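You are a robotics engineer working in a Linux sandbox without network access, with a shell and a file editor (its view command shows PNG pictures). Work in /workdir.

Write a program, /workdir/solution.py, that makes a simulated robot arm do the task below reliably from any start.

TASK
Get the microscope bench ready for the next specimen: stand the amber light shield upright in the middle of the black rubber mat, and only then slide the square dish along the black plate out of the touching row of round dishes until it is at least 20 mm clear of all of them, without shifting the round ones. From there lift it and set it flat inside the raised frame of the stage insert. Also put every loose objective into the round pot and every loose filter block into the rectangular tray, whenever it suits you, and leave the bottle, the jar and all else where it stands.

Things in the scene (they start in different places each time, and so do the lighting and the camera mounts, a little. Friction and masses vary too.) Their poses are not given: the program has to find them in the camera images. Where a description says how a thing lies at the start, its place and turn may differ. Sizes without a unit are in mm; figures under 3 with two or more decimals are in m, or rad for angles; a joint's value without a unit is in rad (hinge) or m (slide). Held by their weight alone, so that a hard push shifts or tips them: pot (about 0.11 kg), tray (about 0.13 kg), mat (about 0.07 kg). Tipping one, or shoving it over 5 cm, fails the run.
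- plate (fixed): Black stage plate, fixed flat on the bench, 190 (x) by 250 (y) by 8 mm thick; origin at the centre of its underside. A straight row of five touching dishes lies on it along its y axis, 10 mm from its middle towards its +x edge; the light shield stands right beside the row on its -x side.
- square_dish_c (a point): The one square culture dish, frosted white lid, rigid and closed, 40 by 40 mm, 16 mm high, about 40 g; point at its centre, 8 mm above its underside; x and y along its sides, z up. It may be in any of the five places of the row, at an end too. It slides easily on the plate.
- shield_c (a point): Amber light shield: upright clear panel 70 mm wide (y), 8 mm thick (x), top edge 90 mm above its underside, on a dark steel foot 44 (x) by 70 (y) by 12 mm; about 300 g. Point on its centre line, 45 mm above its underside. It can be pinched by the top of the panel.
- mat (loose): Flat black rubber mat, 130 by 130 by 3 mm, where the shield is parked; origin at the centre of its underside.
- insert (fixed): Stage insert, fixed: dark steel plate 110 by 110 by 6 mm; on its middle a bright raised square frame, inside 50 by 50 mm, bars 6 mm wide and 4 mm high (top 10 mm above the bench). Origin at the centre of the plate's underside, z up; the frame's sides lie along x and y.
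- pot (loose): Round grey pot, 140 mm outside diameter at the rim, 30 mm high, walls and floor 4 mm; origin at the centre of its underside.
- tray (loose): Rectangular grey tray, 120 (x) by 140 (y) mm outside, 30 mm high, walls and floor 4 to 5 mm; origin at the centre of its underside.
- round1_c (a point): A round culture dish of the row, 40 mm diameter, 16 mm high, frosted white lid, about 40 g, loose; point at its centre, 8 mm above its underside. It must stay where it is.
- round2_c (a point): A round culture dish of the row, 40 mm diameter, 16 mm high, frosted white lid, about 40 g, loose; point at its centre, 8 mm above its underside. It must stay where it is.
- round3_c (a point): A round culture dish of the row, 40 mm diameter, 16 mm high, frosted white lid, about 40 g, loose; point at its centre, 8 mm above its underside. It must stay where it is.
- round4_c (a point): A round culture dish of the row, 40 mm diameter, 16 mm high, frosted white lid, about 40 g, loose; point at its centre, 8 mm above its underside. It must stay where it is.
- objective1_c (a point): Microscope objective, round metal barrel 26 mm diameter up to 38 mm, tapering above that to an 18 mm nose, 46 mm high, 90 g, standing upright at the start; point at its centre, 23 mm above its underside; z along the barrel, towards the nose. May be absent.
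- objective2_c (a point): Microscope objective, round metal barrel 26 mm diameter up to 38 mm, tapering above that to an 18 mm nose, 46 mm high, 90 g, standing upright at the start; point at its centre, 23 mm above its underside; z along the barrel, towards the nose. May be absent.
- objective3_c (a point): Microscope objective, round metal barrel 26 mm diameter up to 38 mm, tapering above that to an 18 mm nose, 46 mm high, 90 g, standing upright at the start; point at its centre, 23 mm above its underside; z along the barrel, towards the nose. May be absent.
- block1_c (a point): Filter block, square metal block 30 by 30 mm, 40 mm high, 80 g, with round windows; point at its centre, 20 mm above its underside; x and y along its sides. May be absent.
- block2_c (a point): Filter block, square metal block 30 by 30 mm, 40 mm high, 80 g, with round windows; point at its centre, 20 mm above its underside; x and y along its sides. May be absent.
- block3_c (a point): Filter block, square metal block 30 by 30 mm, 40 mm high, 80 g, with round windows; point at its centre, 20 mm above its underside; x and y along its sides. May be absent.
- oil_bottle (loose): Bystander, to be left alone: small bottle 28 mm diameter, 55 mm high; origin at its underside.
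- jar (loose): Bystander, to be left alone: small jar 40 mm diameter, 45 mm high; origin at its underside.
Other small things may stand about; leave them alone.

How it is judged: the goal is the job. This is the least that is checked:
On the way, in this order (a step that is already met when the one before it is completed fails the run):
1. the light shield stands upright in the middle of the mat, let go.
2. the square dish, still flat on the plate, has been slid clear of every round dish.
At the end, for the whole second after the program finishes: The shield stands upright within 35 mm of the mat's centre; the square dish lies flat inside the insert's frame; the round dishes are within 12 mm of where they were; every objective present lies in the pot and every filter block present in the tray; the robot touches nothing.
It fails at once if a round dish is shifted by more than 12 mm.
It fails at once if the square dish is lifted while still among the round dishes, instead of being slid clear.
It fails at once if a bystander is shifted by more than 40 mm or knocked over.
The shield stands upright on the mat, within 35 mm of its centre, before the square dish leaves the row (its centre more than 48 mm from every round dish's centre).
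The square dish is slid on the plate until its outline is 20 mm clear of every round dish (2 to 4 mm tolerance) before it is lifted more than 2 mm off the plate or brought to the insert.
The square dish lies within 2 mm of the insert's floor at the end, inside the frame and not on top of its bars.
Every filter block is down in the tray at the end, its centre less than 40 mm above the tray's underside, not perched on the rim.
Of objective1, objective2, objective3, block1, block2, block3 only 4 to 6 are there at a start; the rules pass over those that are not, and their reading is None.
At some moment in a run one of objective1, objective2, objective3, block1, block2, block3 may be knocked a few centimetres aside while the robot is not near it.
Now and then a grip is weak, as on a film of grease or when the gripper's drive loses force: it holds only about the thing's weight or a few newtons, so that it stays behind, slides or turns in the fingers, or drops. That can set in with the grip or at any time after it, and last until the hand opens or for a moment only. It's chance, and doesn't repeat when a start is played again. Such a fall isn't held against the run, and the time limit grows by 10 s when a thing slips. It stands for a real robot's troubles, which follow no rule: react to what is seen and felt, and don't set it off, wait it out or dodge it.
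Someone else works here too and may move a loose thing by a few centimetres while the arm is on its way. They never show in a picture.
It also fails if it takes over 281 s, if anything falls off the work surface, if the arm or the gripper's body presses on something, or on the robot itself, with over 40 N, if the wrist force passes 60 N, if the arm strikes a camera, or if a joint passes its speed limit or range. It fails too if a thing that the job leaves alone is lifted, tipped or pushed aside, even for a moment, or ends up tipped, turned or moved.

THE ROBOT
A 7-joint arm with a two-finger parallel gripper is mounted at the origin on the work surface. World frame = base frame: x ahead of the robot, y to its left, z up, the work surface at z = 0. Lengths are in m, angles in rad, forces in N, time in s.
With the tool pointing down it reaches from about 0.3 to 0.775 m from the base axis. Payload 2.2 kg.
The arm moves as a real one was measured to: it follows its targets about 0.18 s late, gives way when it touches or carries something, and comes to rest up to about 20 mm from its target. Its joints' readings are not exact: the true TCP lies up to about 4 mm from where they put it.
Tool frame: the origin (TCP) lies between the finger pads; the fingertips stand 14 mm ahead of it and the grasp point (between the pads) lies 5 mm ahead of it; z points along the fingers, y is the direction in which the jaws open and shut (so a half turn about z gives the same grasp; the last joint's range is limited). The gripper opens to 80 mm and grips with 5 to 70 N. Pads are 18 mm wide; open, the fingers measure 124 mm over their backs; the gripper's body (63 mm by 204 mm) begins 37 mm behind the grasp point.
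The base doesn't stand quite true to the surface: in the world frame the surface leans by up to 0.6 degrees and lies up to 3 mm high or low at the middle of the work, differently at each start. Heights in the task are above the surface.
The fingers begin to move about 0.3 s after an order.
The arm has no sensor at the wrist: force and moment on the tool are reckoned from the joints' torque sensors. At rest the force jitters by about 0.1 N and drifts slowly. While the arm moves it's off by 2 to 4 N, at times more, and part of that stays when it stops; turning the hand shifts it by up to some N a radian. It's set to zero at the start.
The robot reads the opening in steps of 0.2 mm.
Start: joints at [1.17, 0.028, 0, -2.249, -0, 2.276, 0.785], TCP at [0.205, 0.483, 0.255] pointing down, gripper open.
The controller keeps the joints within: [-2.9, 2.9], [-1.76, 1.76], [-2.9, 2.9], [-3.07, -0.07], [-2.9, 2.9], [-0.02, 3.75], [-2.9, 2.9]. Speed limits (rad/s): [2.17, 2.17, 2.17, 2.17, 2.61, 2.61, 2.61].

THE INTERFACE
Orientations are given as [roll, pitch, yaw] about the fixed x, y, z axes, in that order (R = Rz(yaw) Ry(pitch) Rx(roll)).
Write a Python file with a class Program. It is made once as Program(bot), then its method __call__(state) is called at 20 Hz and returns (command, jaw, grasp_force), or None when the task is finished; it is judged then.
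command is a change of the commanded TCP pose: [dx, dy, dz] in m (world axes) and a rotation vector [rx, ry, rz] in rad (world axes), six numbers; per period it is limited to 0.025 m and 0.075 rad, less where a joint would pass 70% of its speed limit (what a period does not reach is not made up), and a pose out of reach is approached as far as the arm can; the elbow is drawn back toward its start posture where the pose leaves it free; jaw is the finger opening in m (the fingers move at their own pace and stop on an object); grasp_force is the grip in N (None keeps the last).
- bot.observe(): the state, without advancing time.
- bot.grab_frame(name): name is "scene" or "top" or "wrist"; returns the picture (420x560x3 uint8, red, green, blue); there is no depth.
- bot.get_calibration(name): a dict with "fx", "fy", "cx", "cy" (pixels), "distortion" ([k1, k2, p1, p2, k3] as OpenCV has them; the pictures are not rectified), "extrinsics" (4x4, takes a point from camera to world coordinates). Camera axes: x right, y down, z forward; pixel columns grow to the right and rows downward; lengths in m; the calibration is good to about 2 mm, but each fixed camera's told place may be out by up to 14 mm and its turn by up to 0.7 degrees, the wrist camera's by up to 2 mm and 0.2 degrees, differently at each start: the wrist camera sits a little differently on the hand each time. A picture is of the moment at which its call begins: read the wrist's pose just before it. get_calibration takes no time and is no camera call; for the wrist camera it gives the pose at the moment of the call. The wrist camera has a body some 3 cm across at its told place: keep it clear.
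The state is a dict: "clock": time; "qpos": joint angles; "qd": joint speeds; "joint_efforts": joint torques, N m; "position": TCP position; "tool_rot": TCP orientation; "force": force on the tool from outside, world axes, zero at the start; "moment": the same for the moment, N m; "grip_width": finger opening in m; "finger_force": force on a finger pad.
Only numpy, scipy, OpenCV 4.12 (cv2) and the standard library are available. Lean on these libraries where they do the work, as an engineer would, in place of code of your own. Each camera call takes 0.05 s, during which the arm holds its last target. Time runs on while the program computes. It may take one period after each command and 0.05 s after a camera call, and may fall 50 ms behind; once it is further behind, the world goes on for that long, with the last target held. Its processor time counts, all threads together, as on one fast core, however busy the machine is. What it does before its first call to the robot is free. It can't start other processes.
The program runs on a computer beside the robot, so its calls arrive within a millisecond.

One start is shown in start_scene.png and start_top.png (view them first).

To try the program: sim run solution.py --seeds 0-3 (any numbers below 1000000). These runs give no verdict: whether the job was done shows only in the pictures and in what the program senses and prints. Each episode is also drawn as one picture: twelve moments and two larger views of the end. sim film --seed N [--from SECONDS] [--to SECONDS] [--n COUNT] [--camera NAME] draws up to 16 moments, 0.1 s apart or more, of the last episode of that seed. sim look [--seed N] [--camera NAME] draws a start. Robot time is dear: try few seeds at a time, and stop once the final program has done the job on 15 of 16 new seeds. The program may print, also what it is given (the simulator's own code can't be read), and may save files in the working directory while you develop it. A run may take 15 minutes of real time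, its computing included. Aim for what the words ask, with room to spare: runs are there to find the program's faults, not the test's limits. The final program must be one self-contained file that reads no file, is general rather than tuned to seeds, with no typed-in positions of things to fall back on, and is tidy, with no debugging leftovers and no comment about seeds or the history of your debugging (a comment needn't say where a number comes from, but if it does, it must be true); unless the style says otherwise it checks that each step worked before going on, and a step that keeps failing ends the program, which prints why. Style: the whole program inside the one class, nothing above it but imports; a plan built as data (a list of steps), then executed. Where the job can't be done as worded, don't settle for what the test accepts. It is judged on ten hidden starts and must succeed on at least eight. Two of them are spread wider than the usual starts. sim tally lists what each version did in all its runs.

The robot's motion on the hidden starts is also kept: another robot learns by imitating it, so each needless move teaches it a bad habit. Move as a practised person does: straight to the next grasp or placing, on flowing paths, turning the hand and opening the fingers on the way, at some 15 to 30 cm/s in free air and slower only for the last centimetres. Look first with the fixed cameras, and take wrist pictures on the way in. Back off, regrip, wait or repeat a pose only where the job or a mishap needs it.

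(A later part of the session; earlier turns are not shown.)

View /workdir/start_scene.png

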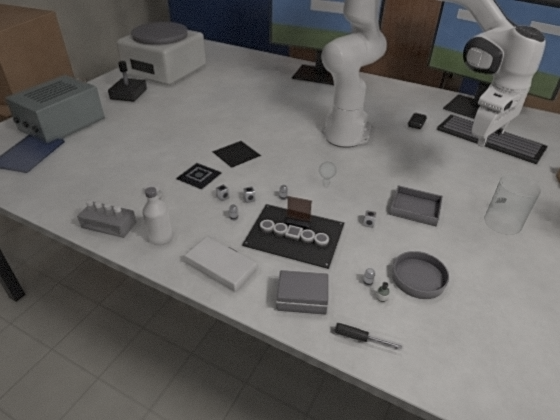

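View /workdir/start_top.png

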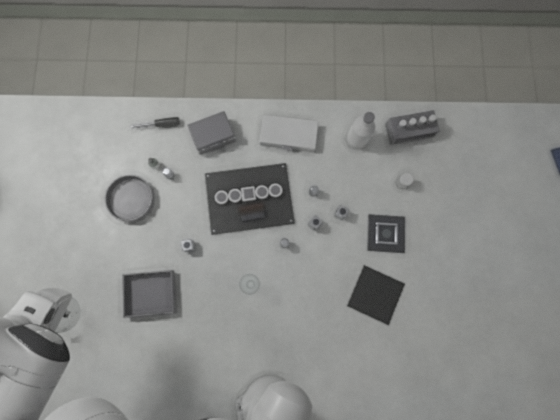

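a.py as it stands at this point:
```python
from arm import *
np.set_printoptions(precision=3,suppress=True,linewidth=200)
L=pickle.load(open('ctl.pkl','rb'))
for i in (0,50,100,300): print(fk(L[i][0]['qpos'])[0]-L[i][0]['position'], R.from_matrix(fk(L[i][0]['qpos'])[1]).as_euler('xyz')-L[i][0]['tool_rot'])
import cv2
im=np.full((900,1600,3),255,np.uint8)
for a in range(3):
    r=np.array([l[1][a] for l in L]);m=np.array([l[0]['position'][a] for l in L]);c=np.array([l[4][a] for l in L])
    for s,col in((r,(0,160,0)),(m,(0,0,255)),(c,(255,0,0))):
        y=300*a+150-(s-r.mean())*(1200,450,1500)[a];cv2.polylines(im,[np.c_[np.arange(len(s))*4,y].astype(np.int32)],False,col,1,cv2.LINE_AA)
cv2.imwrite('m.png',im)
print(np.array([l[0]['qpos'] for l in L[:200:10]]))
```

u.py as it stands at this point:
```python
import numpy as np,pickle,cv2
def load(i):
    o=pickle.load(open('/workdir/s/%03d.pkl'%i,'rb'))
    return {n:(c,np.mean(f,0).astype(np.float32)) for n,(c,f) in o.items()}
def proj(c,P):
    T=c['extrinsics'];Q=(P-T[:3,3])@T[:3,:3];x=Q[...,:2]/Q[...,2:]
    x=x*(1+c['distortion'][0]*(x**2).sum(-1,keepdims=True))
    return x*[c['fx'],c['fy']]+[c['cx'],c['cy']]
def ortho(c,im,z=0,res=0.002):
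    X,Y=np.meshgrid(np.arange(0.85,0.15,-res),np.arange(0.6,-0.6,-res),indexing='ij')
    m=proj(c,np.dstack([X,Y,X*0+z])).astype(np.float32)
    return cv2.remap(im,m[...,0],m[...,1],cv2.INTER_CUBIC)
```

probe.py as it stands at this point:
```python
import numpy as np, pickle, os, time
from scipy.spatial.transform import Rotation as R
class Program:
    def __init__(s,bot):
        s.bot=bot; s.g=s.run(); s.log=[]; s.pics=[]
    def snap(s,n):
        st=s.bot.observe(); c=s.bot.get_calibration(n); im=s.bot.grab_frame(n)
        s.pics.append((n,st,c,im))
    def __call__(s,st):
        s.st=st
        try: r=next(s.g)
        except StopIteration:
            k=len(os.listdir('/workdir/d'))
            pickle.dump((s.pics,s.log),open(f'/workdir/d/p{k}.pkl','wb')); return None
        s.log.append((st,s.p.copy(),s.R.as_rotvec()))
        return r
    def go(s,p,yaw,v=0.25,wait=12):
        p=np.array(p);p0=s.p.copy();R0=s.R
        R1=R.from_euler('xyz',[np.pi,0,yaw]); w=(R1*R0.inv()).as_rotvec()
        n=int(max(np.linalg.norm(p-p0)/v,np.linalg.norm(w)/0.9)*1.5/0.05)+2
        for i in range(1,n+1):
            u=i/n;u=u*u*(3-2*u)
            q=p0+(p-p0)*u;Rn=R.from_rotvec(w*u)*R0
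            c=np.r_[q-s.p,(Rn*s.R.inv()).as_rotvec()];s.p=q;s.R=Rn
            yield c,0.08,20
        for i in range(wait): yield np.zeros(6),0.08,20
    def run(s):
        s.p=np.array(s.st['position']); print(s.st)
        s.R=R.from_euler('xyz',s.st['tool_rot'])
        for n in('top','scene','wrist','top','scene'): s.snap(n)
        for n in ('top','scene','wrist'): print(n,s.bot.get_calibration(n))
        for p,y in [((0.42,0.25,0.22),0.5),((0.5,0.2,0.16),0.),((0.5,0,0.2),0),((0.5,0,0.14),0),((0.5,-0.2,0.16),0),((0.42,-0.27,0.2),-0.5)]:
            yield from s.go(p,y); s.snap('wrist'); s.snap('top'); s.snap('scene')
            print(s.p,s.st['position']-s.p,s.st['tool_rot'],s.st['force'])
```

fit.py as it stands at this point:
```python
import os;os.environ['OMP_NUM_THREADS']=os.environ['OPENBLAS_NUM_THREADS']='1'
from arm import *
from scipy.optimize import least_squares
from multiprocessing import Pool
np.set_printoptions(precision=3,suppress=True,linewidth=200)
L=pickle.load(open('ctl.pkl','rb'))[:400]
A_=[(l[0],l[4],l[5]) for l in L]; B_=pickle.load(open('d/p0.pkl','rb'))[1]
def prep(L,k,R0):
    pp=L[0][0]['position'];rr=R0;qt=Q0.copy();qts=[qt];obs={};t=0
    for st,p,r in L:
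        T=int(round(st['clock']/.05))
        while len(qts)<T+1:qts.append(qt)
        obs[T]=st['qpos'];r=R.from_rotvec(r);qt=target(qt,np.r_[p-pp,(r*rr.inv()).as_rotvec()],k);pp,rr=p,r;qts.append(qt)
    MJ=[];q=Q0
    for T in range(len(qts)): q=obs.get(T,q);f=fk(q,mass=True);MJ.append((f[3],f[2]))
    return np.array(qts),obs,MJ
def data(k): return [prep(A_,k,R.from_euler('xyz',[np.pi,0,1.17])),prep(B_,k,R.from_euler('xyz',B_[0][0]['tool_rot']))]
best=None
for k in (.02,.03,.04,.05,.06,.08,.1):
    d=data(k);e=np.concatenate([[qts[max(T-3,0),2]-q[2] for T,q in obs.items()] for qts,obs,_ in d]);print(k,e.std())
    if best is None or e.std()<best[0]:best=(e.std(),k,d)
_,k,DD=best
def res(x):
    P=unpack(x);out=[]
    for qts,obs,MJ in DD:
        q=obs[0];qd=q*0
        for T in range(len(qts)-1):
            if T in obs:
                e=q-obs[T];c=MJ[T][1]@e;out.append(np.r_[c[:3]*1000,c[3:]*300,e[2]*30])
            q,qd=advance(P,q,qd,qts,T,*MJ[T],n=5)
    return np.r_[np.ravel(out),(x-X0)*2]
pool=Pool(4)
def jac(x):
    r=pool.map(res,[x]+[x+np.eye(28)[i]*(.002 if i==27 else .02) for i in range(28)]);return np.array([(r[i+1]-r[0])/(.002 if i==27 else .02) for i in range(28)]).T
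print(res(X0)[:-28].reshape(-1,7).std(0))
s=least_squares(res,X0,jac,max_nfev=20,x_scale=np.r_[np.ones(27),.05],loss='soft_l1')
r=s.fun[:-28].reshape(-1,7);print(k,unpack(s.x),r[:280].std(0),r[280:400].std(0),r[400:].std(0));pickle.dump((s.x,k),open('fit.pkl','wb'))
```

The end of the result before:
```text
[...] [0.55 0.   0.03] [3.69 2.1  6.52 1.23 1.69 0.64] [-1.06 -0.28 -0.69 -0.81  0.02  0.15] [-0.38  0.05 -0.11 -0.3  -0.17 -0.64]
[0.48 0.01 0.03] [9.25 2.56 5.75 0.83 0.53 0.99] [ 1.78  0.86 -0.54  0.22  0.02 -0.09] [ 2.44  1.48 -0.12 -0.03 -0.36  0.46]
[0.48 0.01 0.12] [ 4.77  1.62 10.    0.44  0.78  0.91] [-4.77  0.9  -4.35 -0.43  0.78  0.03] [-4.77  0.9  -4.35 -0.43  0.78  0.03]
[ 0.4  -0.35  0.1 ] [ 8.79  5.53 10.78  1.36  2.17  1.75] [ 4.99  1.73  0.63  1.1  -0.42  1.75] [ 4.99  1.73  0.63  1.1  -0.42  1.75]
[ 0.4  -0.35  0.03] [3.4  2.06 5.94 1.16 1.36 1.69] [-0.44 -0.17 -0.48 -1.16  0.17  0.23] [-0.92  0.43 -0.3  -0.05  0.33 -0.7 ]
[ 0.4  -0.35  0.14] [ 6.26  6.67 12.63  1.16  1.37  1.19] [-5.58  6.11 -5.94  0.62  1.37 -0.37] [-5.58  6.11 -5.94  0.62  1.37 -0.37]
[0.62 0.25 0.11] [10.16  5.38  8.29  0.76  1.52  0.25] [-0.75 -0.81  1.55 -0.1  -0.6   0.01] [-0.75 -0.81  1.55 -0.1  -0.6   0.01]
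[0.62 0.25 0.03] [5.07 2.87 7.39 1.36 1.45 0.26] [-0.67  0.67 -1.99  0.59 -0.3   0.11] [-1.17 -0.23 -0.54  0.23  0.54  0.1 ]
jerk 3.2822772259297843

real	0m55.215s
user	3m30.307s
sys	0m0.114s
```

```bash
cd /workdir; python3 -c "
import cv2,numpy as np
a=cv2.imread('w0.png');b=cv2.imread('w1.png')
c=[(a,915,330),(a,685,65),(a,610,165),(a,785,610),(b,897,210),(b,760,140),(b,1165,210),(b,660,710),(b,1527,60),(b,800,350),(b,450,545),(a,1170,70)]
t=[cv2.resize(cv2.convertScaleAbs(i[max(y-60,0):max(y-60,0)+120,x-60:x+60],alpha=1.4),None,fx=3.5,fy=3.5,interpolation=cv2.INTER_CUBIC) for i,x,y in c]
cv2.imwrite('m.png',np.vstack([np.hstack(t[j:j+4]) for j in range(0,12,4)]))"
```

View /workdir/m.png

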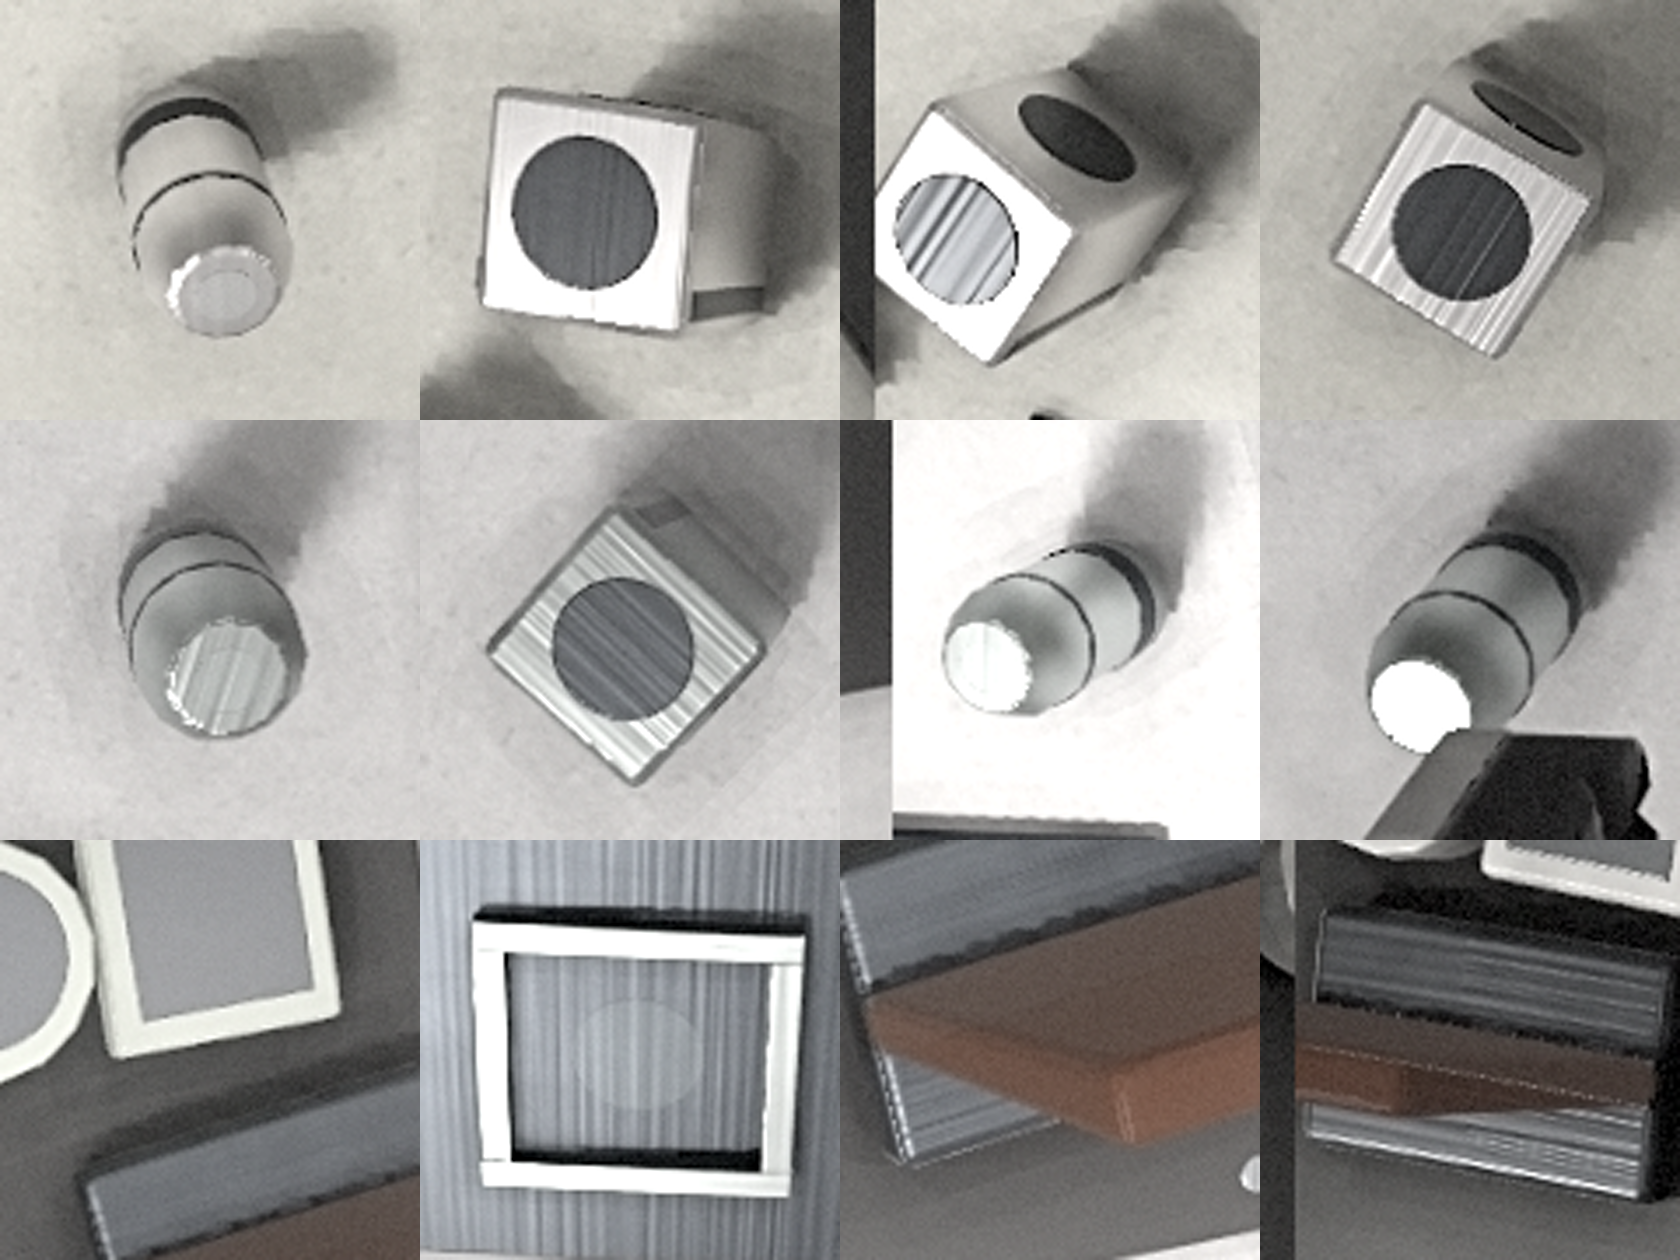

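```bash
cd /workdir; cat > vis.py <<'E'
import cv2
import numpy as np
from scipy.spatial.transform import Rotation


class Program:
    # Edge models in mm, in the thing's own frame with z up from its underside:
    # box (x, y, bottom, top), rect (x, y, height), disc (radius, height),
    # band (radius, height; its near half only), barrel (radius, bottom, top; its two sides).
    SHAPES = {
        "plate": [("rect", 190, 250, 8)],
        "mat": [("rect", 130, 130, 3)],
        "insert": [("rect", 110, 110, 6), ("rect", 62, 62, 10), ("rect", 50, 50, 10)],
        "pot": [("disc", 70, 30), ("disc", 66, 30)],
        "tray": [("rect", 120, 140, 30), ("rect", 111, 131, 30)],
        "shield": [("rect", 44, 70, 12), ("box", 8, 70, 12, 90)],
        "dish": [("rect", 40, 40, 16), ("rect", 31, 31, 16)],
        "round": [("disc", 20, 16), ("disc", 15.5, 16)],
        "objective": [("disc", 9, 46), ("band", 13, 28), ("band", 13, 8), ("barrel", 13, 2, 38)],
        "block": [("box", 30, 30, 0, 40), ("disc", 10, 40)],
        "lying block": [("box", 40, 30, 0, 30)],
        "bottle": [("barrel", 14, 0, 35), ("disc", 7, 55)],
        "jar": [("barrel", 20, 0, 45), ("disc", 20, 45)],
    }

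    class View:
        """One picture with its camera pose, prepared for matching edge models."""

        def __init__(self, picture, calibration, smoothing):
            self.pose = np.array(calibration["extrinsics"], float)
            self.focal = np.array([calibration["fx"], calibration["fy"]])
            self.centre = np.array([calibration["cx"], calibration["cy"]])
            self.k1 = calibration["distortion"][0]
            self.colour = cv2.GaussianBlur(np.float32(picture), (0, 0), smoothing)
            red, green, blue = cv2.split(self.colour)
            self.level = cv2.log((red + green + blue) / 3 + 25)
            self.amber = (red - blue) / (red + blue + 50)
            self.free = np.ones(self.level.shape, np.uint8)
            self.fields = {}

        @property
        def eye(self):
            return self.pose[:3, 3]

        def project(self, points):
            local = (points - self.eye) @ self.pose[:3, :3]
            ray = local[..., :2] / np.maximum(local[..., 2:], 0.01)
            spread = np.minimum(ray[..., :1] ** 2 + ray[..., 1:] ** 2, 1.5)
            return ray * (1 + self.k1 * spread) * self.focal + self.centre

        @staticmethod
        def sample(image, pixels):
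            return cv2.remap(image, np.float32(pixels), None, cv2.INTER_LINEAR)

        def hide(self, points):
            hull = cv2.convexHull(np.int32(np.clip(self.project(points), -5000, 5000)))
            cv2.fillConvexPoly(self.free, hull, 0)

        @staticmethod
        def slopes(image):
            return [cv2.Sobel(image, cv2.CV_32F, *order, scale=0.125) for order in ((1, 0), (0, 1))]

        @classmethod
        def orientation(cls, images, faint):
            """Edge direction as a doubled-angle vector whose length saturates with contrast."""
            slopes = [cls.slopes(image) for image in images]
            xx, yy, xy = (sum(s[a] * s[b] for s in slopes) for a, b in ((0, 0), (1, 1), (0, 1)))
            power = xx + yy + faint ** 2
            return cv2.merge([(xx - yy) / power, 2 * xy / power])

        def field(self, shrink):
            if shrink not in self.fields:
                small = [cv2.resize(image, None, fx=1 / shrink, fy=1 / shrink, interpolation=cv2.INTER_AREA)
                         for image in (self.level, 2 * self.amber, np.float32(self.free))]
                self.fields[shrink] = cv2.merge([self.orientation(small[:2], 0.025) * small[2][..., None], small[2]])
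            return self.fields[shrink]

    @staticmethod
    def turn(yaw):
        c, s = np.cos(yaw), np.sin(yaw)
        return np.array([[c, -s, 0], [s, c, 0], [0, 0, 1]])

    def edges(self, shape, pose, eye, spacing):
        """Points and directions of the edges that the eye sees of a shape at pose (x, y, z, yaw)."""
        frame, origin = self.turn(pose[3]), np.array(pose[:3], float)
        if shape == "lying objective":
            shape, origin = "objective", origin + frame @ [-0.023, 0, 0.013]
            frame = frame @ [[0, 0, 1], [0, 1, 0], [-1, 0, 0]]
        eye = (eye - origin) @ frame * 1000
        bearing = np.arctan2(eye[1], eye[0])
        lines, points, directions = [], [], []
        for form, *size in self.SHAPES[shape]:
            if form in ("rect", "box"):
                signs = np.array([[1, -1], [1, 1], [-1, 1], [-1, -1]])
                corners = signs * size[:2] / 2
                facing = [eye[0] > size[0] / 2, eye[1] > size[1] / 2, eye[0] < -size[0] / 2, eye[1] < -size[1] / 2]
                for i in range(4):
                    a, b = corners[i], corners[(i + 1) % 4]
                    lines.append(([*a, size[-1]], [*b, size[-1]]))
                    if form == "box" and facing[i]:
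                        lines.append(([*a, size[2]], [*b, size[2]]))
                    if form == "box" and facing[i] != facing[i - 1]:
                        lines.append(([*a, size[2]], [*a, size[3]]))
                continue
            radius = size[0]
            half = np.arccos(min(1, radius / max(np.hypot(*eye[:2]), 1e-6)))
            if form == "barrel":
                for angle in (bearing - half, bearing + half) if half > 1 else ():
                    foot = radius * np.cos(angle), radius * np.sin(angle)
                    lines.append(([*foot, size[1]], [*foot, size[2]]))
            else:
                half = np.pi if form == "disc" else half
                count = int(2 * half * radius / spacing)
                angles = bearing + half * (2 * (np.arange(count) + 0.5) / max(count, 1) - 1)
                c, s = np.cos(angles), np.sin(angles)
                points.append(np.c_[radius * c, radius * s, np.full(count, size[1])])
                directions.append(np.c_[-s, c, 0 * c])
        for a, b in np.array(lines, float):
            length = np.linalg.norm(b - a)
            count = max(1, int(length / spacing))
            points.append(a + np.outer((np.arange(count) + 0.75) / (count + 0.5), b - a))
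            directions.append(np.tile((b - a) / length, (count, 1)))
        return origin + np.vstack(points) @ frame.T / 1000, np.vstack(directions) @ frame.T

    def marks(self, view, shape, pose, count):
        """About `count` edge points, with their pixels and their unit normals in the picture."""
        length = sum(2 * (part[1] + part[2]) if part[0] in ("rect", "box") else 5 * part[1]
                     for part in self.SHAPES[shape.replace("lying objective", "objective")])
        points, directions = self.edges(shape, pose, view.eye, length / count)
        pixels = view.project(points)
        along = view.project(points + 0.001 * directions) - pixels
        return points, pixels, along[:, ::-1] * [-1, 1] / (np.linalg.norm(along, axis=1, keepdims=True) + 1e-9)

    def scores(self, view, shape, pose, shifts, shrink=1, count=36):
        """How well the shape's edges match the picture for each horizontal shift of the pose."""
        points, _, normals = self.marks(view, shape, pose, count)
        pixels = view.project(points + np.c_[shifts, np.zeros(len(shifts))][:, None])
        found = view.sample(view.field(shrink), (pixels + 0.5) / shrink - 0.5)
        doubled = np.c_[normals[:, 0] ** 2 - normals[:, 1] ** 2, 2 * normals[:, 0] * normals[:, 1]]
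        agreement = found[..., :2].reshape(len(shifts), -1) @ doubled.ravel()
        return agreement / np.maximum(found[..., 2].sum(axis=1), 0.6 * len(points))

    def refine(self, view, shape, pose, reaches=(5, 3, 2, 2), z_doubt=0.003, count=70):
        """Pulls a pose onto the nearest edges. Returns it, the share of edges met and the share in view."""
        start = np.array(pose, float)
        pose = start.copy()
        prior = 1 / np.array([0.02, 0.02, z_doubt, 0.3]) ** 2
        for reach in reaches:
            points, pixels, normals = self.marks(view, shape, pose, count)
            steps = np.arange(-reach - 1.5, reach + 1.6, 0.5)
            across = pixels[:, None] + steps[:, None] * normals[:, None]
            sideways = 1.5 * normals[:, None, ::-1] * [1, -1]
            strength = 0
            for image in (view.level, 2 * view.amber):
                left, middle, right = (view.sample(image, across + k * sideways) for k in (-1, 0, 1))
                profile = (left + middle + right) / 3
                strength = strength + (profile[:, 4:] - profile[:, :-4]) ** 2 - 0.5 * (left - right)[:, 2:-2] ** 2
            strength, steps = np.sqrt(np.maximum(strength, 0)), steps[2:-2]
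            seen = view.sample(view.free, across).min(axis=1) > 0
            peaks = (strength[:, 1:-1] >= strength[:, :-2]) & (strength[:, 1:-1] > strength[:, 2:])
            merit = peaks * np.sqrt(strength[:, 1:-1]) * np.exp(-0.5 * (steps[1:-1] / reach) ** 2)
            rows, best = np.arange(len(points)), merit.argmax(axis=1) + 1
            before, peak, after = (strength[rows, best + k] for k in (-1, 0, 1))
            offset = steps[best] + 0.25 * np.clip((after - before) / (2 * peak - before - after + 1e-6), -1, 1)
            weight = seen * peaks[rows, best - 1] * peak ** 2 / (peak ** 2 + 0.04 ** 2)
            motions = [*np.eye(3), np.cross([0, 0, 1], points - pose[:3])]
            jacobian = np.transpose([((view.project(points + 1e-4 * m) - pixels) * normals).sum(axis=1) / 1e-4
                                     for m in motions])
            change, miss = np.zeros(4), offset
            for scale in (reach, reach / 2, 0.7):
                weighted = jacobian.T * weight / (1 + (miss / scale) ** 2) / 4
                change = np.linalg.solve(weighted @ jacobian + np.diag(prior),
                                         weighted @ offset + prior * (start - pose))
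                miss = offset - jacobian @ change
            pose += change
        return pose, (weight * (abs(miss) < 1.3)).sum() / max(seen.sum(), 1), seen.mean()
E
cat > a.py <<'E'
from vis import *
import pickle,time
np.set_printoptions(precision=1,suppress=True,linewidth=200)
P=Program()
W=[[x for x in pickle.load(open(f'd/p{k}.pkl','rb'))[0] if x[0]=='wrist'][1:] for k in (0,1)]
def back(v,px,z):
    x=(np.array(px)-v.centre)/v.focal;r=x
    for i in range(5):r=x/(1+v.k1*r@r)
    d=v.pose[:3,:3]@np.r_[r,1];return v.eye+d*(z-v.eye[2])/d[2]
T=[(0,0,'objective',(412,255),46),(0,1,'objective',(360,350),46),(0,2,'objective',(67,325),46),(1,0,'objective',(460,147),46),(1,1,'objective',(343,222),46),(1,2,'objective',(28,218),46),(1,2,'objective',(428,298),46),(1,4,'objective',(86,310),46),
(0,1,'block',(112,65),40),(0,4,'block',(222,196),40),(0,5,'block',(73,160),40),(1,0,'block',(397,35),40),(1,1,'block',(308,53),40),(1,1,'block',(197,145),40),(1,2,'dish',(405,22),16),(1,2,'round',(208,66),16),(1,3,'round',(90,55),16),(1,0,'insert',(298,226),6),(1,1,'insert',(242,350),6),(0,4,'insert',(483,190),6),(0,0,'mat',(200,152),3),(0,5,'pot',(428,245),30),(1,2,'shield',(430,112),12),(1,3,'shield',(462,95),12)]
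tiles=[]
for k,i,sh,px,h in T:
    _,st,c,im=W[k][i];t=time.process_time();v=P.View(im,c,.8);z=.008 if sh in('dish','round','shield') else 0
    p=back(v,px,h/1000+z);g=np.mgrid[-6:7,-6:7].reshape(2,-1).T*.002
    best=max((s.max(),*(p[:2]+g[s.argmax()]),z,y) for y in (np.radians(np.arange(-45,45,5)) if sh not in('objective','round','pot') else [0]) for s in [P.scores(v,sh,[*p[:2],z,y],g,3)])
    t1=time.process_time();pose,sup,seen=P.refine(v,sh,best[1:],z_doubt=.01)
    print(k,i,sh,round(best[0],2),pose*[1e3,1e3,1e3,57.3],round(sup,2),round(seen,2),round(t1-t,3),round(time.process_time()-t1,3))
    if sh=='objective':
        b=v.eye-pose[:3];b[2]=0;b/=np.linalg.norm(b);print('   ',v.sample(v.colour,v.project(pose[:3]+b*.013+np.outer(np.arange(-2,40),[0,0,.001]))[None])[0,:,1].astype(int))
    if sh in('block','dish','round'):
        d=P.turn(pose[3])[:,1];r=np.arange(7,23,.5);print('   ',np.mean([v.sample(v.colour,v.project(pose[:3]+[0,0,h/1000]+np.outer(r/1000,s*d))[None])[0,:,1] for s in(1,-1)],0).astype(int))
    pts,pix,_=P.marks(v,sh,pose,70);c0=pix.mean(0);r=np.abs(pix-c0).max()*1.3;s=150/r
    M=np.array([[s,0,150-s*c0[0]],[0,s,150-s*c0[1]]]);o=cv2.warpAffine(cv2.convertScaleAbs(im[...,::-1],alpha=1.3),M,(300,300),flags=cv2.INTER_CUBIC)
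    for q in pix:cv2.circle(o,tuple(np.int32(np.round(M@np.r_[q,1]))),1,(0,255,0),-1)
    tiles.append(o)
cv2.imwrite('m.png',np.vstack([np.hstack(tiles[j:j+6]) for j in range(0,24,6)]))
E
OMP_NUM_THREADS=1 python3 a.py
```

View /workdir/m.png

```text
0 0 objective 0.6 [414.2 149.8  -2.4  -0. ] 0.84 1.0 0.005 0.003
    [121 119 116 113 110 106  99  90  76  61  51  45  51  62  79  99 113 123 127 128 129 131 132 134 135 137 138 140 141 141 138 128 115 108 108 122 134 142 144 143 142 141]
0 1 objective 0.47 [415.2 156.5   2.5   0. ] 0.66 1.0 0.005 0.003
    [126 121 115 106 101 100 102  95  73  52  40  38  37  42  65  98 123 128 129 130 131 133 135 138 139 139 139 139 139 140 139 128 100  74  86 119 135 137 135 133 131 129]
0 2 objective 0.48 [414.7 159.3  -4.6   0. ] 0.63 1.0 0.005 0.003
    [ 54  59  63  64  59  48  32  22  17  20  30  52  75  88  93  95  97  99 101 103 106 109 111 113 115 116 118 119 119 110  88  73  91 116 126 126 124 121 117 112 107 101]
1 0 objective 0.62 [491.1 165.5  -1.6  -0. ] 0.8 1.0 0.004 0.003
    [115 111 106  99  93  87  82  77  72  68  66  65  68  73  81  90  97 103 105 106 107 107 108 109 109 110 111 112 110 106  98  90  88  92 100 109 113 115 114 114 113 113]
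1 1 objective 0.56 [491.1 171.3  -0.4  -0. ] 0.7 1.0 0.004 0.003
    [ 83  83  83  83  81  78  74  71  68  68  70  74  82  91  98 104 107 109 110 110 111 112 114 115 116 116 116 113 108 100  93  97 105 114 121 122 123 121 120 118 116 115]
1 2 objective 0.51 [497.7 167.3   2.1   0. ] 0.82 1.0 0.004 0.003
    [ 79  75  72  72  73  75  75  70  61  48  42  40  40  50  70  97 111 118 120 120 122 124 127 130 132 134 134 135 135 136 134 124 100  84  94 119 128 127 123 119 113 107]
1 2 objective 0.5 [439.8 -82.5   3.1  -0. ] 0.77 1.0 0.003 0.003
    [160 154 147 139 132 125 122 120 117 110  99  91  85  84  87  97 115 136 144 148 148 149 150 150 151 152 153 154 155 156 155 152 139 121 109 124 141 147 145 142 139 136]
1 4 objective 0.6 [447.7 -88.1 -10.7  -0. ] 0.69 1.0 0.003 0.003
    [75 74 74 73 72 70 67 65 65 65 66 65 63 63 63 63 61 61 61 60 58 55 52 50 47 44 42 42 41 35 25 18 18 19 22 33 47 56 60 62 64 66]
0 1 block 0.72 [567.2 288.  -12.9  -5. ] 0.71 1.0 0.017 0.004
    [ 73  73  72  71  69  67  68  86 121 154 172 177 177 175 168 146 116 105 112 115 116 118 119 121 121 120 120 120 119 118 115 113]
0 4 block 0.61 [ 504.7 -161.5   -9.3  -35.9] 0.66 1.0 0.017 0.004
    [ 49  49  49  49  48  50  63  91 120 139 145 146 145 146 138 113 100 102 111 117 119 120 120 121 123 123 123 124 124 126 128 129]
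0 5 block 0.6 [ 509.  -159.9   -8.8  -33. ] 0.61 1.0 0.017 0.004
    [ 71  70  68  65  62  66  84 119 155 173 179 178 173 162 148 132 125 125 128 132 133 134 134 135 136 136 136 137 137 137 136 136]
1 0 block 0.65 [529.2 238.5  -2.5 -42.9] 0.82 1.0 0.017 0.003
    [ 53  53  52  52  51  54  66  82  93  97  98  99  98  91  80  74  79  89  98 103 104 105 106 107 109 111 112 114 116 118  82  62]
1 1 block 0.64 [573.6 190.3  -9.7 -14.9] 0.73 1.0 0.016 0.004
    [ 64  65  64  64  64  65  74  90 105 111 112 112 113 111 103  92  94 102 108 116 125 125 125 125 127 129 130 131 132 133 133 133]
1 1 block 0.63 [528.8 243.5  -2.3 -42.6] 0.75 1.0 0.016 0.004
    [ 83  82  82  81  79  78  91 117 128 129 130 130 127 111  94  94 111 128 136 138 138 138 138 138 138 139 139 140 140 140 141 143]
1 2 dish 0.95 [608.  -67.6   3.7  11.2] 0.87 0.69 0.011 0.003
    [113 113 113 113 113 113 113 113 112 112 113 113 112 112 111 112 121 140 158 167 169 169 169 164 152 131 105  89  88  95 105 110]
1 2 round 0.86 [584.3  52.8   2.3   0. ] 0.98 1.0 0.005 0.003
    [115 115 115 116 116 116 115 115 115 115 115 114 114 113 114 121 137 161 172 176 176 176 176 176 166 143 112  83  75  90 123 153]
1 3 round 0.9 [576.4  95.5   1.3   0. ] 0.94 1.0 0.003 0.003
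    [122 121 122 121 121 122 122 122 122 122 121 121 121 120 119 121 138 167 183 187 187 187 188 189 182 153 108  77  70  77  93 110]
1 0 insert 0.94 [383.6 221.9   0.3  -1.5] 0.96 1.0 0.013 0.003
1 1 insert 0.95 [383.1 225.6  -1.5  -1.2] 0.98 1.0 0.013 0.004
0 4 insert 0.9 [ 501.1 -314.7    2.9   16.4] 0.99 0.88 0.015 0.003
0 0 mat 0.97 [389.5 312.3   1.2 -23.3] 1.0 1.0 0.012 0.003
0 5 pot 0.78 [ 345.1 -331.9    1.1    0. ] 0.73 1.0 0.005 0.003
1 2 shield 0.71 [553.8 -89.1  -2.3  18. ] 0.74 0.99 0.016 0.004
1 3 shield 0.68 [555.3 -83.8   6.   16.8] 0.6 0.77 0.016 0.004
```

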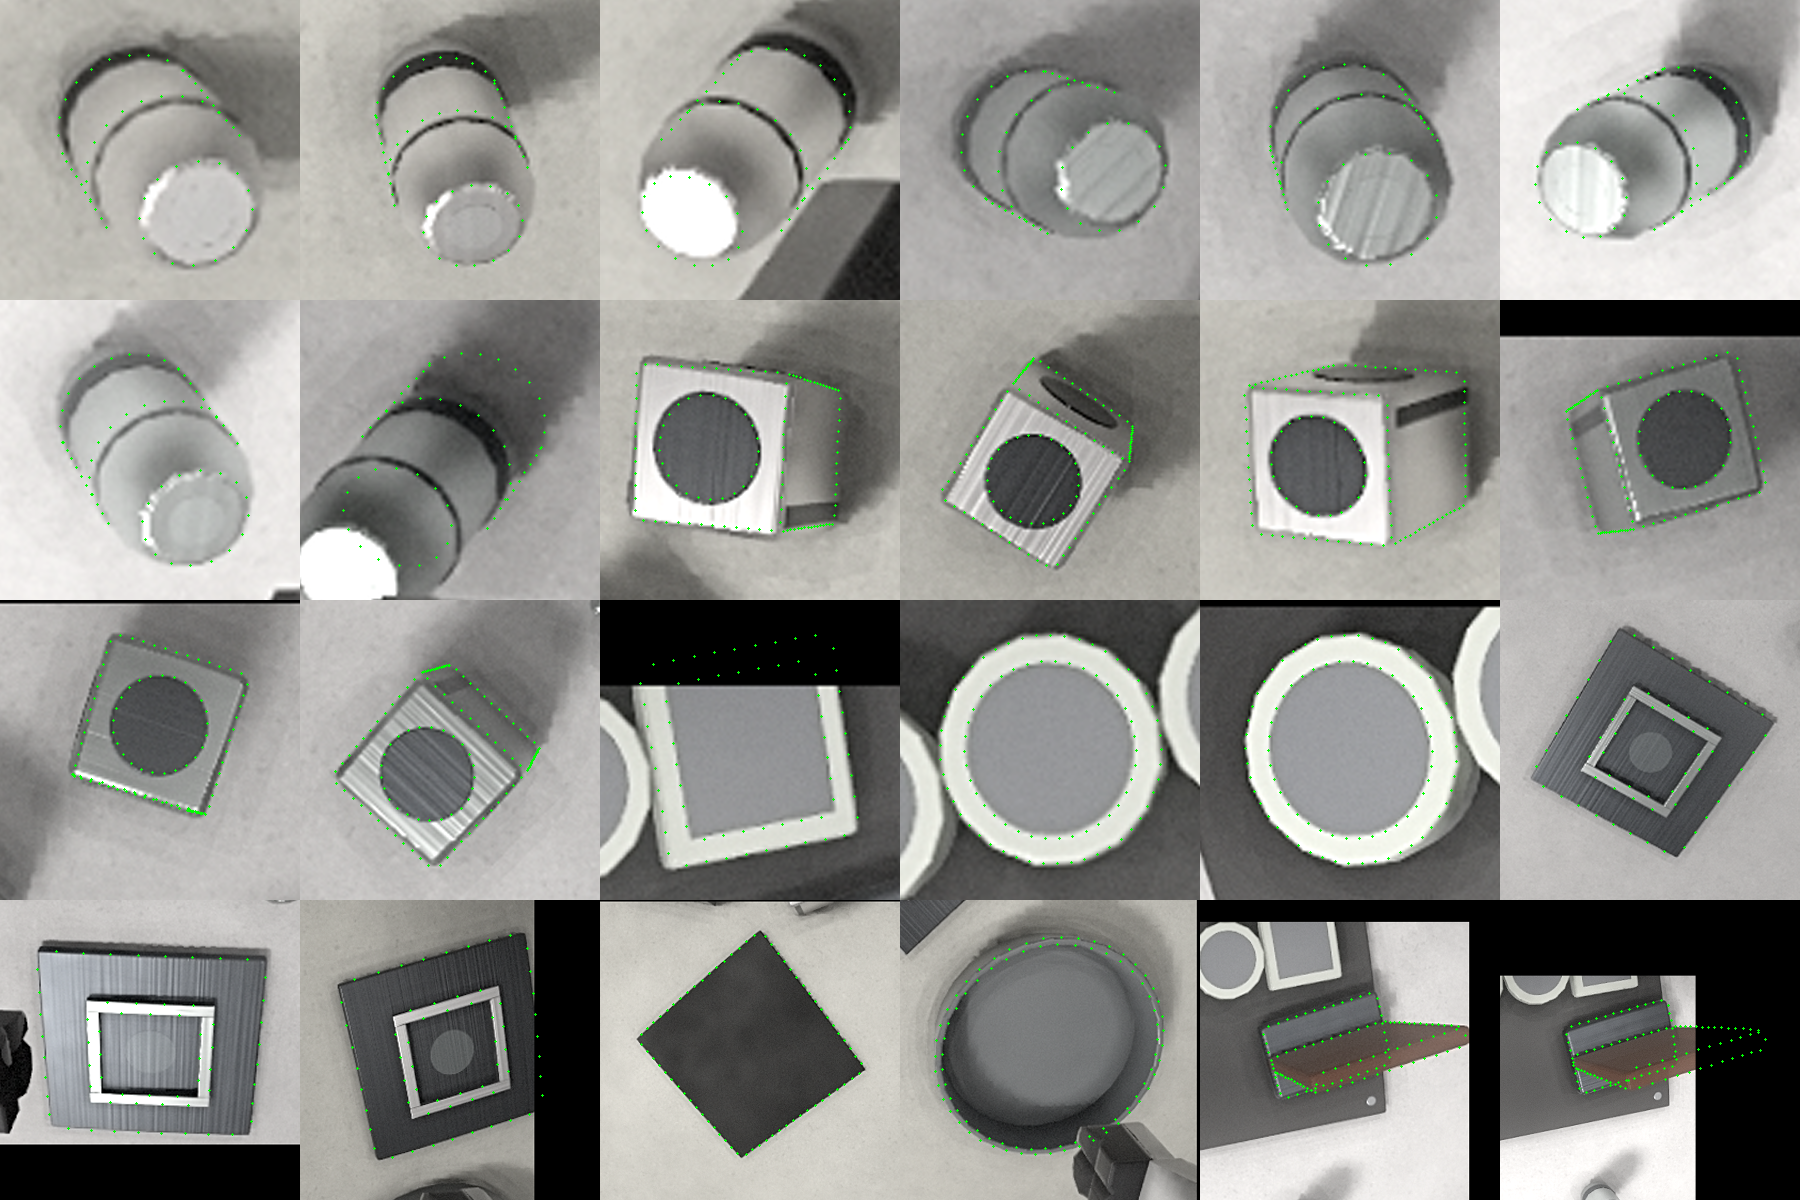

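```bash
cd /workdir; python3 - <<'E'
s=open('vis.py').read()
s=s.replace('[("rect", 40, 40, 16), ("rect", 31, 31, 16)]','[("rect", 39.2, 39.2, 16), ("rect", 30, 30, 16)]').replace('("disc", 20, 16), ("disc", 15.5, 16)','("disc", 19.7, 16), ("disc", 15, 16)')
s=s.replace('[("disc", 9, 46), ("band", 13, 28), ("band", 13, 8), ("barrel", 13, 2, 38)]','[("disc", 8.5, 46), ("band", 13, 30.5), ("band", 13, 9), ("barrel", 13, 2, 38)]')
s=s.replace('[("box", 30, 30, 0, 40), ("disc", 10, 40)]','[("box", 29, 29, 0, 40), ("disc", 10, 40)]')
s+='''
    @staticmethod
    def grid(reach, step):
        count = round(reach / step)
        shifts = np.mgrid[-count:count + 1, -count:count + 1].reshape(2, -1).T
        return step * shifts[np.hypot(*shifts.T) <= count + 0.5]

    def search(self, views, shape, pose, shifts, yaws, **options):
        """Best score and pose among the given shifts and yaws, over all the views."""
        table = np.array([sum(self.scores(view, shape, [*pose[:3], yaw], shifts, **options) for view in views)
                          for yaw in yaws]) / len(views)
        i, j = np.unravel_index(table.argmax(), table.shape)
        return table[i, j], np.array([*(pose[:2] + shifts[j]), pose[2], yaws[i]])

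    def chart(self, step):
        """Bench points (x, y, 0) on a grid that covers the arm's reach."""
        x, y = np.meshgrid(np.arange(0.1, 0.9, step), np.arange(-0.76, 0.76, step), indexing="ij")
        return np.dstack([x, y, 0 * x])

    def find_large(self, top):
        step, found = 0.004, {}
        chart = self.chart(step)
        radius = np.hypot(chart[..., 0], chart[..., 1])
        vacant = (radius > 0.28) & (radius < 0.78)
        for shape, height, period in (("plate", 0.008, 180), ("mat", 0.003, 90), ("insert", 0.008, 90),
                                      ("pot", 0.03, 5), ("tray", 0.03, 180)):
            level = top.sample(top.level, top.project(chart + [0, 0, height]))
            field = cv2.GaussianBlur(top.orientation([level], 0.04), (0, 0), 0.7)
            bonus = 0
            if shape == "mat":
                bonus = 0.6 * (np.median(level) - cv2.blur(cv2.dilate(level, np.ones((9, 9))), (15, 15)))
            best = (-1,)
            for yaw in np.radians(np.arange(0, period, 5) - period // 10 * 5):
                points, directions = self.edges(shape, [0, 0, 0, yaw], np.array([0, 0, 1]), 4)
                half = int(abs(points[:, :2]).max() / step) + 2
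                template = np.zeros((2 * half + 1, 2 * half + 1, 2), np.float32)
                dx, dy = directions[:, :2].T
                np.add.at(template, tuple(np.int32(np.round(points[:, :2] / step) + half).T),
                          np.c_[dx ** 2 - dy ** 2, -2 * dx * dy] / len(points))
                score = vacant * (bonus + sum(cv2.filter2D(field[..., k], -1, template[..., k],
                                                           borderType=cv2.BORDER_CONSTANT) for k in (0, 1)))
                cell = np.unravel_index(score.argmax(), score.shape)
                best = max(best, (score[cell], *chart[cell], yaw))
            pose, support, _ = self.refine(top, shape, best[1:], (2, 2, 1.5), z_doubt=1e-5)
            found[shape] = pose, best[0], support
            vacant &= np.linalg.norm(chart - pose[:3], axis=2) > (0.14 if shape == "plate" else 0.105)
        return found

    def align(self, scene, large):
        """Corrects the scene camera's pose so that it agrees with the top camera."""
        plate = large["plate"]
        _, pose = self.search([scene], "plate", plate, self.grid(0.07, 0.005), [plate[3]], shrink=2)
        scene.pose[:2, 3] += plate[:2] - pose[:2]
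        for reach in (0.024, 0.004):
            points, pixels = [], []
            for shape, known in large.items():
                _, pose = self.search([scene], shape, known, self.grid(reach, 0.002), [known[3]])
                pose, support, _ = self.refine(scene, shape, pose, (2, 1.5), z_doubt=1e-5)
                rim = np.array([[0.04, 0, 0], [-0.04, 0, 0], [0, 0.04, 0], [0, -0.04, 0]]) + [0, 0, self.SHAPES[shape][0][-1] / 1000]
                if support > 0.35:
                    points.append(known[:3] + rim)
                    pixels.append(scene.project(pose[:3] + rim))
            told = scene.pose.copy()

            def misses(change):
                scene.pose[:3, :3] = Rotation.from_rotvec(change[3:] * 0.01).as_matrix() @ told[:3, :3]
                scene.pose[:3, 3] = told[:3, 3] + change[:3] * 0.015
                return np.r_[(scene.project(np.vstack(points)) - np.vstack(pixels)).ravel(), change]
            m = misses(least_squares(misses, np.zeros(6), loss="soft_l1").x)
        return len(points), m[:-6].std()
'''
s=s.replace('from scipy.spatial','from scipy.optimize import least_squares\nfrom scipy.spatial')
open('vis.py','w').write(s)
E
cat > a.py <<'E'
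from vis import *
from u import load
import pickle,time
cv2.setNumThreads(1)
np.set_printoptions(precision=2,suppress=True,linewidth=200)
P=Program();out=[]
for i in range(40):
    o=load(i);t=time.process_time();top,sc=[P.View(o[n][1],o[n][0],.5) for n in('top','scene')]
    f=P.find_large(top);t1=time.process_time();L={k:v[0] for k,v in f.items()};r=P.align(sc,L)
    print(i,np.array([v[1] for v in f.values()]),np.array([v[2] for v in f.values()]),r,round(t1-t,2),round(time.process_time()-t1,2),L['plate'])
    out.append((top,sc,L))
pickle.dump(out,open('large.pkl','wb'))
E
OMP_NUM_THREADS=1 python3 a.py
```

```text
0 [0.89 1.38 0.79 0.83 0.69] [0.99 1.   0.99 0.79 0.69] (5, np.float64(0.39593172605898413)) 0.82 0.04 [ 0.62  0.09 -0.   -0.25]
1 [0.81 1.59 0.8  0.73 0.73] [0.99 1.   0.99 0.6  0.86] (5, np.float64(0.32356422102764265)) 0.81 0.04 [ 0.57  0.03 -0.    0.22]
2 [0.87 1.48 0.81 0.75 0.75] [1.   1.   1.   0.73 0.74] (5, np.float64(1.0684429528793575)) 0.79 0.04 [ 0.68  0.09 -0.   -0.21]
3 [0.8  1.39 0.81 0.74 0.63] [0.99 1.   0.99 0.82 0.58] (5, np.float64(1.696351713349879)) 0.79 0.03 [ 0.6   0.08 -0.    0.05]
4 [0.82 1.48 0.82 0.79 0.7 ] [0.99 1.   1.   0.74 0.65] (5, np.float64(0.40117227205823336)) 0.8 0.04 [ 0.63 -0.12 -0.   -0.22]
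5 [0.86 1.43 0.83 0.78 0.76] [1.   1.   1.   0.85 0.83] (5, np.float64(1.1405902854242995)) 0.78 0.04 [ 0.57  0.12 -0.   -0.12]
6 [0.84 1.38 0.78 0.68 0.69] [0.99 1.   0.99 0.75 0.84] (5, np.float64(1.1281757698741244)) 0.82 0.04 [ 0.65 -0.02 -0.   -0.05]
7 [0.73 1.43 0.82 0.79 0.63] [0.93 1.   1.   0.86 0.75] (5, np.float64(0.5125573524098191)) 0.8 0.03 [ 0.58  0.05 -0.   -0.13]
8 [0.84 1.56 0.84 0.74 0.68] [1.   1.   1.   0.78 0.81] (5, np.float64(0.630124499411741)) 0.81 0.04 [ 0.59  0.02 -0.    0.14]
9 [0.82 1.46 0.77 0.77 0.67] [1.   1.   0.99 0.62 0.81] (5, np.float64(0.4967315073504075)) 0.8 0.04 [ 0.59  0.07 -0.    0.13]
10 [0.89 1.29 0.77 0.8  0.65] [0.99 1.   0.99 0.92 0.76] (5, np.float64(0.26063197179496095)) 0.81 0.03 [ 0.58 -0.03 -0.   -0.18]
11 [0.84 1.62 0.81 0.87 0.67] [0.99 1.   0.99 0.86 0.73] (5, np.float64(0.6033619962464751)) 0.81 0.04 [ 0.57 -0.01 -0.   -0.23]
12 [0.89 1.53 0.82 0.78 0.67] [0.99 1.   0.96 0.88 0.65] (5, np.float64(1.1076139033612338)) 0.8 0.04 [ 0.64 -0.03 -0.   -0.17]
13 [0.85 1.3  0.8  0.68 0.74] [0.99 1.   0.99 0.77 0.88] (5, np.float64(0.6661832133972996)) 0.82 0.04 [ 0.66  0.08 -0.   -0.12]
14 [0.9  1.52 0.78 0.74 0.72] [0.99 1.   1.   0.69 0.74] (5, np.float64(0.8262111373960989)) 0.82 0.04 [ 0.64  0.04 -0.    0.19]
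15 [0.77 1.41 0.65 0.73 0.62] [0.97 1.   0.97 0.79 0.74] (5, np.float64(1.355942494786083)) 0.81 0.04 [ 0.61 -0.05 -0.   -0.23]
16 [0.88 1.54 0.76 0.75 0.68] [0.99 1.   0.99 0.87 0.78] (5, np.float64(1.3558416775925937)) 0.81 0.04 [ 0.63 -0.06 -0.   -0.08]
17 [0.85 1.33 0.75 0.84 0.76] [0.99 0.99 0.99 0.81 0.81] (5, np.float64(0.13768446603393134)) 0.8 0.04 [ 0.49 -0.   -0.   -0.07]
18 [0.84 1.45 0.79 0.71 0.67] [0.99 0.98 1.   0.7  0.75] (5, np.float64(0.16632509827974054)) 0.81 0.04 [ 0.63 -0.01 -0.   -0.21]
19 [0.83 1.37 0.79 0.77 0.72] [0.99 1.   0.99 0.88 0.83] (5, np.float64(0.983108081804804)) 0.82 0.04 [ 0.6   0.11 -0.   -0.21]
20 [0.9  1.59 0.84 0.72 0.63] [1.   1.   0.99 0.85 0.72] (5, np.float64(0.8736210730947)) 0.81 0.03 [ 0.64 -0.06 -0.    0.02]
21 [0.82 1.49 0.8  0.68 0.63] [0.99 1.   0.99 0.76 0.8 ] (5, np.float64(0.5736832605029931)) 0.81 0.04 [ 0.64 -0.09  0.   -0.21]
22 [0.87 1.47 0.75 0.82 0.65] [0.99 1.   0.99 0.74 0.66] (5, np.float64(1.425150122044143)) 0.81 0.04 [ 0.56 -0.02 -0.    0.07]
23 [0.83 1.4  0.8  0.72 0.65] [0.99 1.   0.99 0.77 0.82] (5, np.float64(1.3367011161474975)) 0.81 0.04 [ 0.59 -0.06 -0.   -0.2 ]
24 [0.86 1.43 0.82 0.78 0.71] [0.95 1.   1.   0.6  0.76] (5, np.float64(1.037157527222914)) 0.78 0.04 [ 0.62 -0.02 -0.    0.01]
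25 [0.8  1.36 0.77 0.7  0.67] [0.98 0.99 0.99 0.84 0.79] (5, np.float64(0.4552370882234912)) 0.84 0.04 [ 0.58  0.07 -0.   -0.05]
26 [0.88 1.56 0.79 0.73 0.69] [0.99 1.   0.99 0.63 0.66] (5, np.float64(0.26878895797840924)) 0.81 0.04 [ 0.64 -0.08 -0.    0.1 ]
27 [0.85 1.45 0.81 0.67 0.56] [0.99 1.   1.   0.73 0.67] (5, np.float64(1.011992814876581)) 0.81 0.04 [ 0.63 -0.08  0.   -0.08]
28 [0.8  1.38 0.79 0.69 0.68] [0.99 1.   0.99 0.73 0.88] (5, np.float64(0.3153911166909751)) 0.8 0.04 [ 0.65 -0.03  0.   -0.22]
29 [0.88 1.54 0.81 0.77 0.66] [1.   1.   1.   0.88 0.84] (5, np.float64(0.893707561604825)) 0.8 0.04 [ 0.64  0.04 -0.   -0.11]
30 [0.82 1.43 0.81 0.74 0.73] [0.99 1.   0.99 0.73 0.85] (5, np.float64(1.260607191357482)) 0.81 0.04 [ 0.54  0.07 -0.    0.05]
31 [0.89 1.39 0.8  0.75 0.73] [0.99 1.   1.   0.75 0.74] (5, np.float64(0.5871961552567909)) 0.82 0.03 [ 0.62 -0.01 -0.   -0.02]
32 [0.91 1.51 0.75 0.85 0.78] [1.   1.   0.99 0.83 0.87] (5, np.float64(0.2228172918831785)) 0.8 0.03 [ 0.64  0.   -0.   -0.09]
33 [0.82 1.63 0.75 0.67 0.61] [0.99 1.   0.99 0.61 0.66] (5, np.float64(0.8143244221374303)) 0.79 0.03 [ 0.63  0.1  -0.   -0.13]
34 [0.87 1.31 0.76 0.69 0.61] [0.99 0.99 0.99 0.84 0.69] (5, np.float64(1.145105460423501)) 0.82 0.04 [ 0.61  0.   -0.    0.08]
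35 [0.82 1.28 0.78 0.68 0.7 ] [0.99 0.99 0.99 0.76 0.66] (5, np.float64(0.8645363574238258)) 0.81 0.03 [ 0.59 -0.03  0.    0.23]
36 [0.77 1.48 0.78 0.7  0.62] [0.99 1.   0.99 0.74 0.76] (5, np.float64(1.5038407649479943)) 0.79 0.03 [ 0.61 -0.13 -0.   -0.05]
37 [0.89 1.49 0.82 0.73 0.71] [1.   1.   0.99 0.84 0.8 ] (5, np.float64(0.3553637714893294)) 0.77 0.03 [ 0.63 -0.1  -0.    0.11]
38 [0.86 1.32 0.81 0.71 0.64] [0.99 1.   0.99 0.79 0.74] (5, np.float64(0.6029902513367813)) 0.77 0.03 [ 0.61  0.05 -0.    0.07]
39 [0.9  1.46 0.81 0.74 0.73] [0.99 1.   0.99 0.76 0.7 ] (5, np.float64(1.4545851786857877)) 0.79 0.03 [ 0.64  0.02 -0.   -0.09]
```

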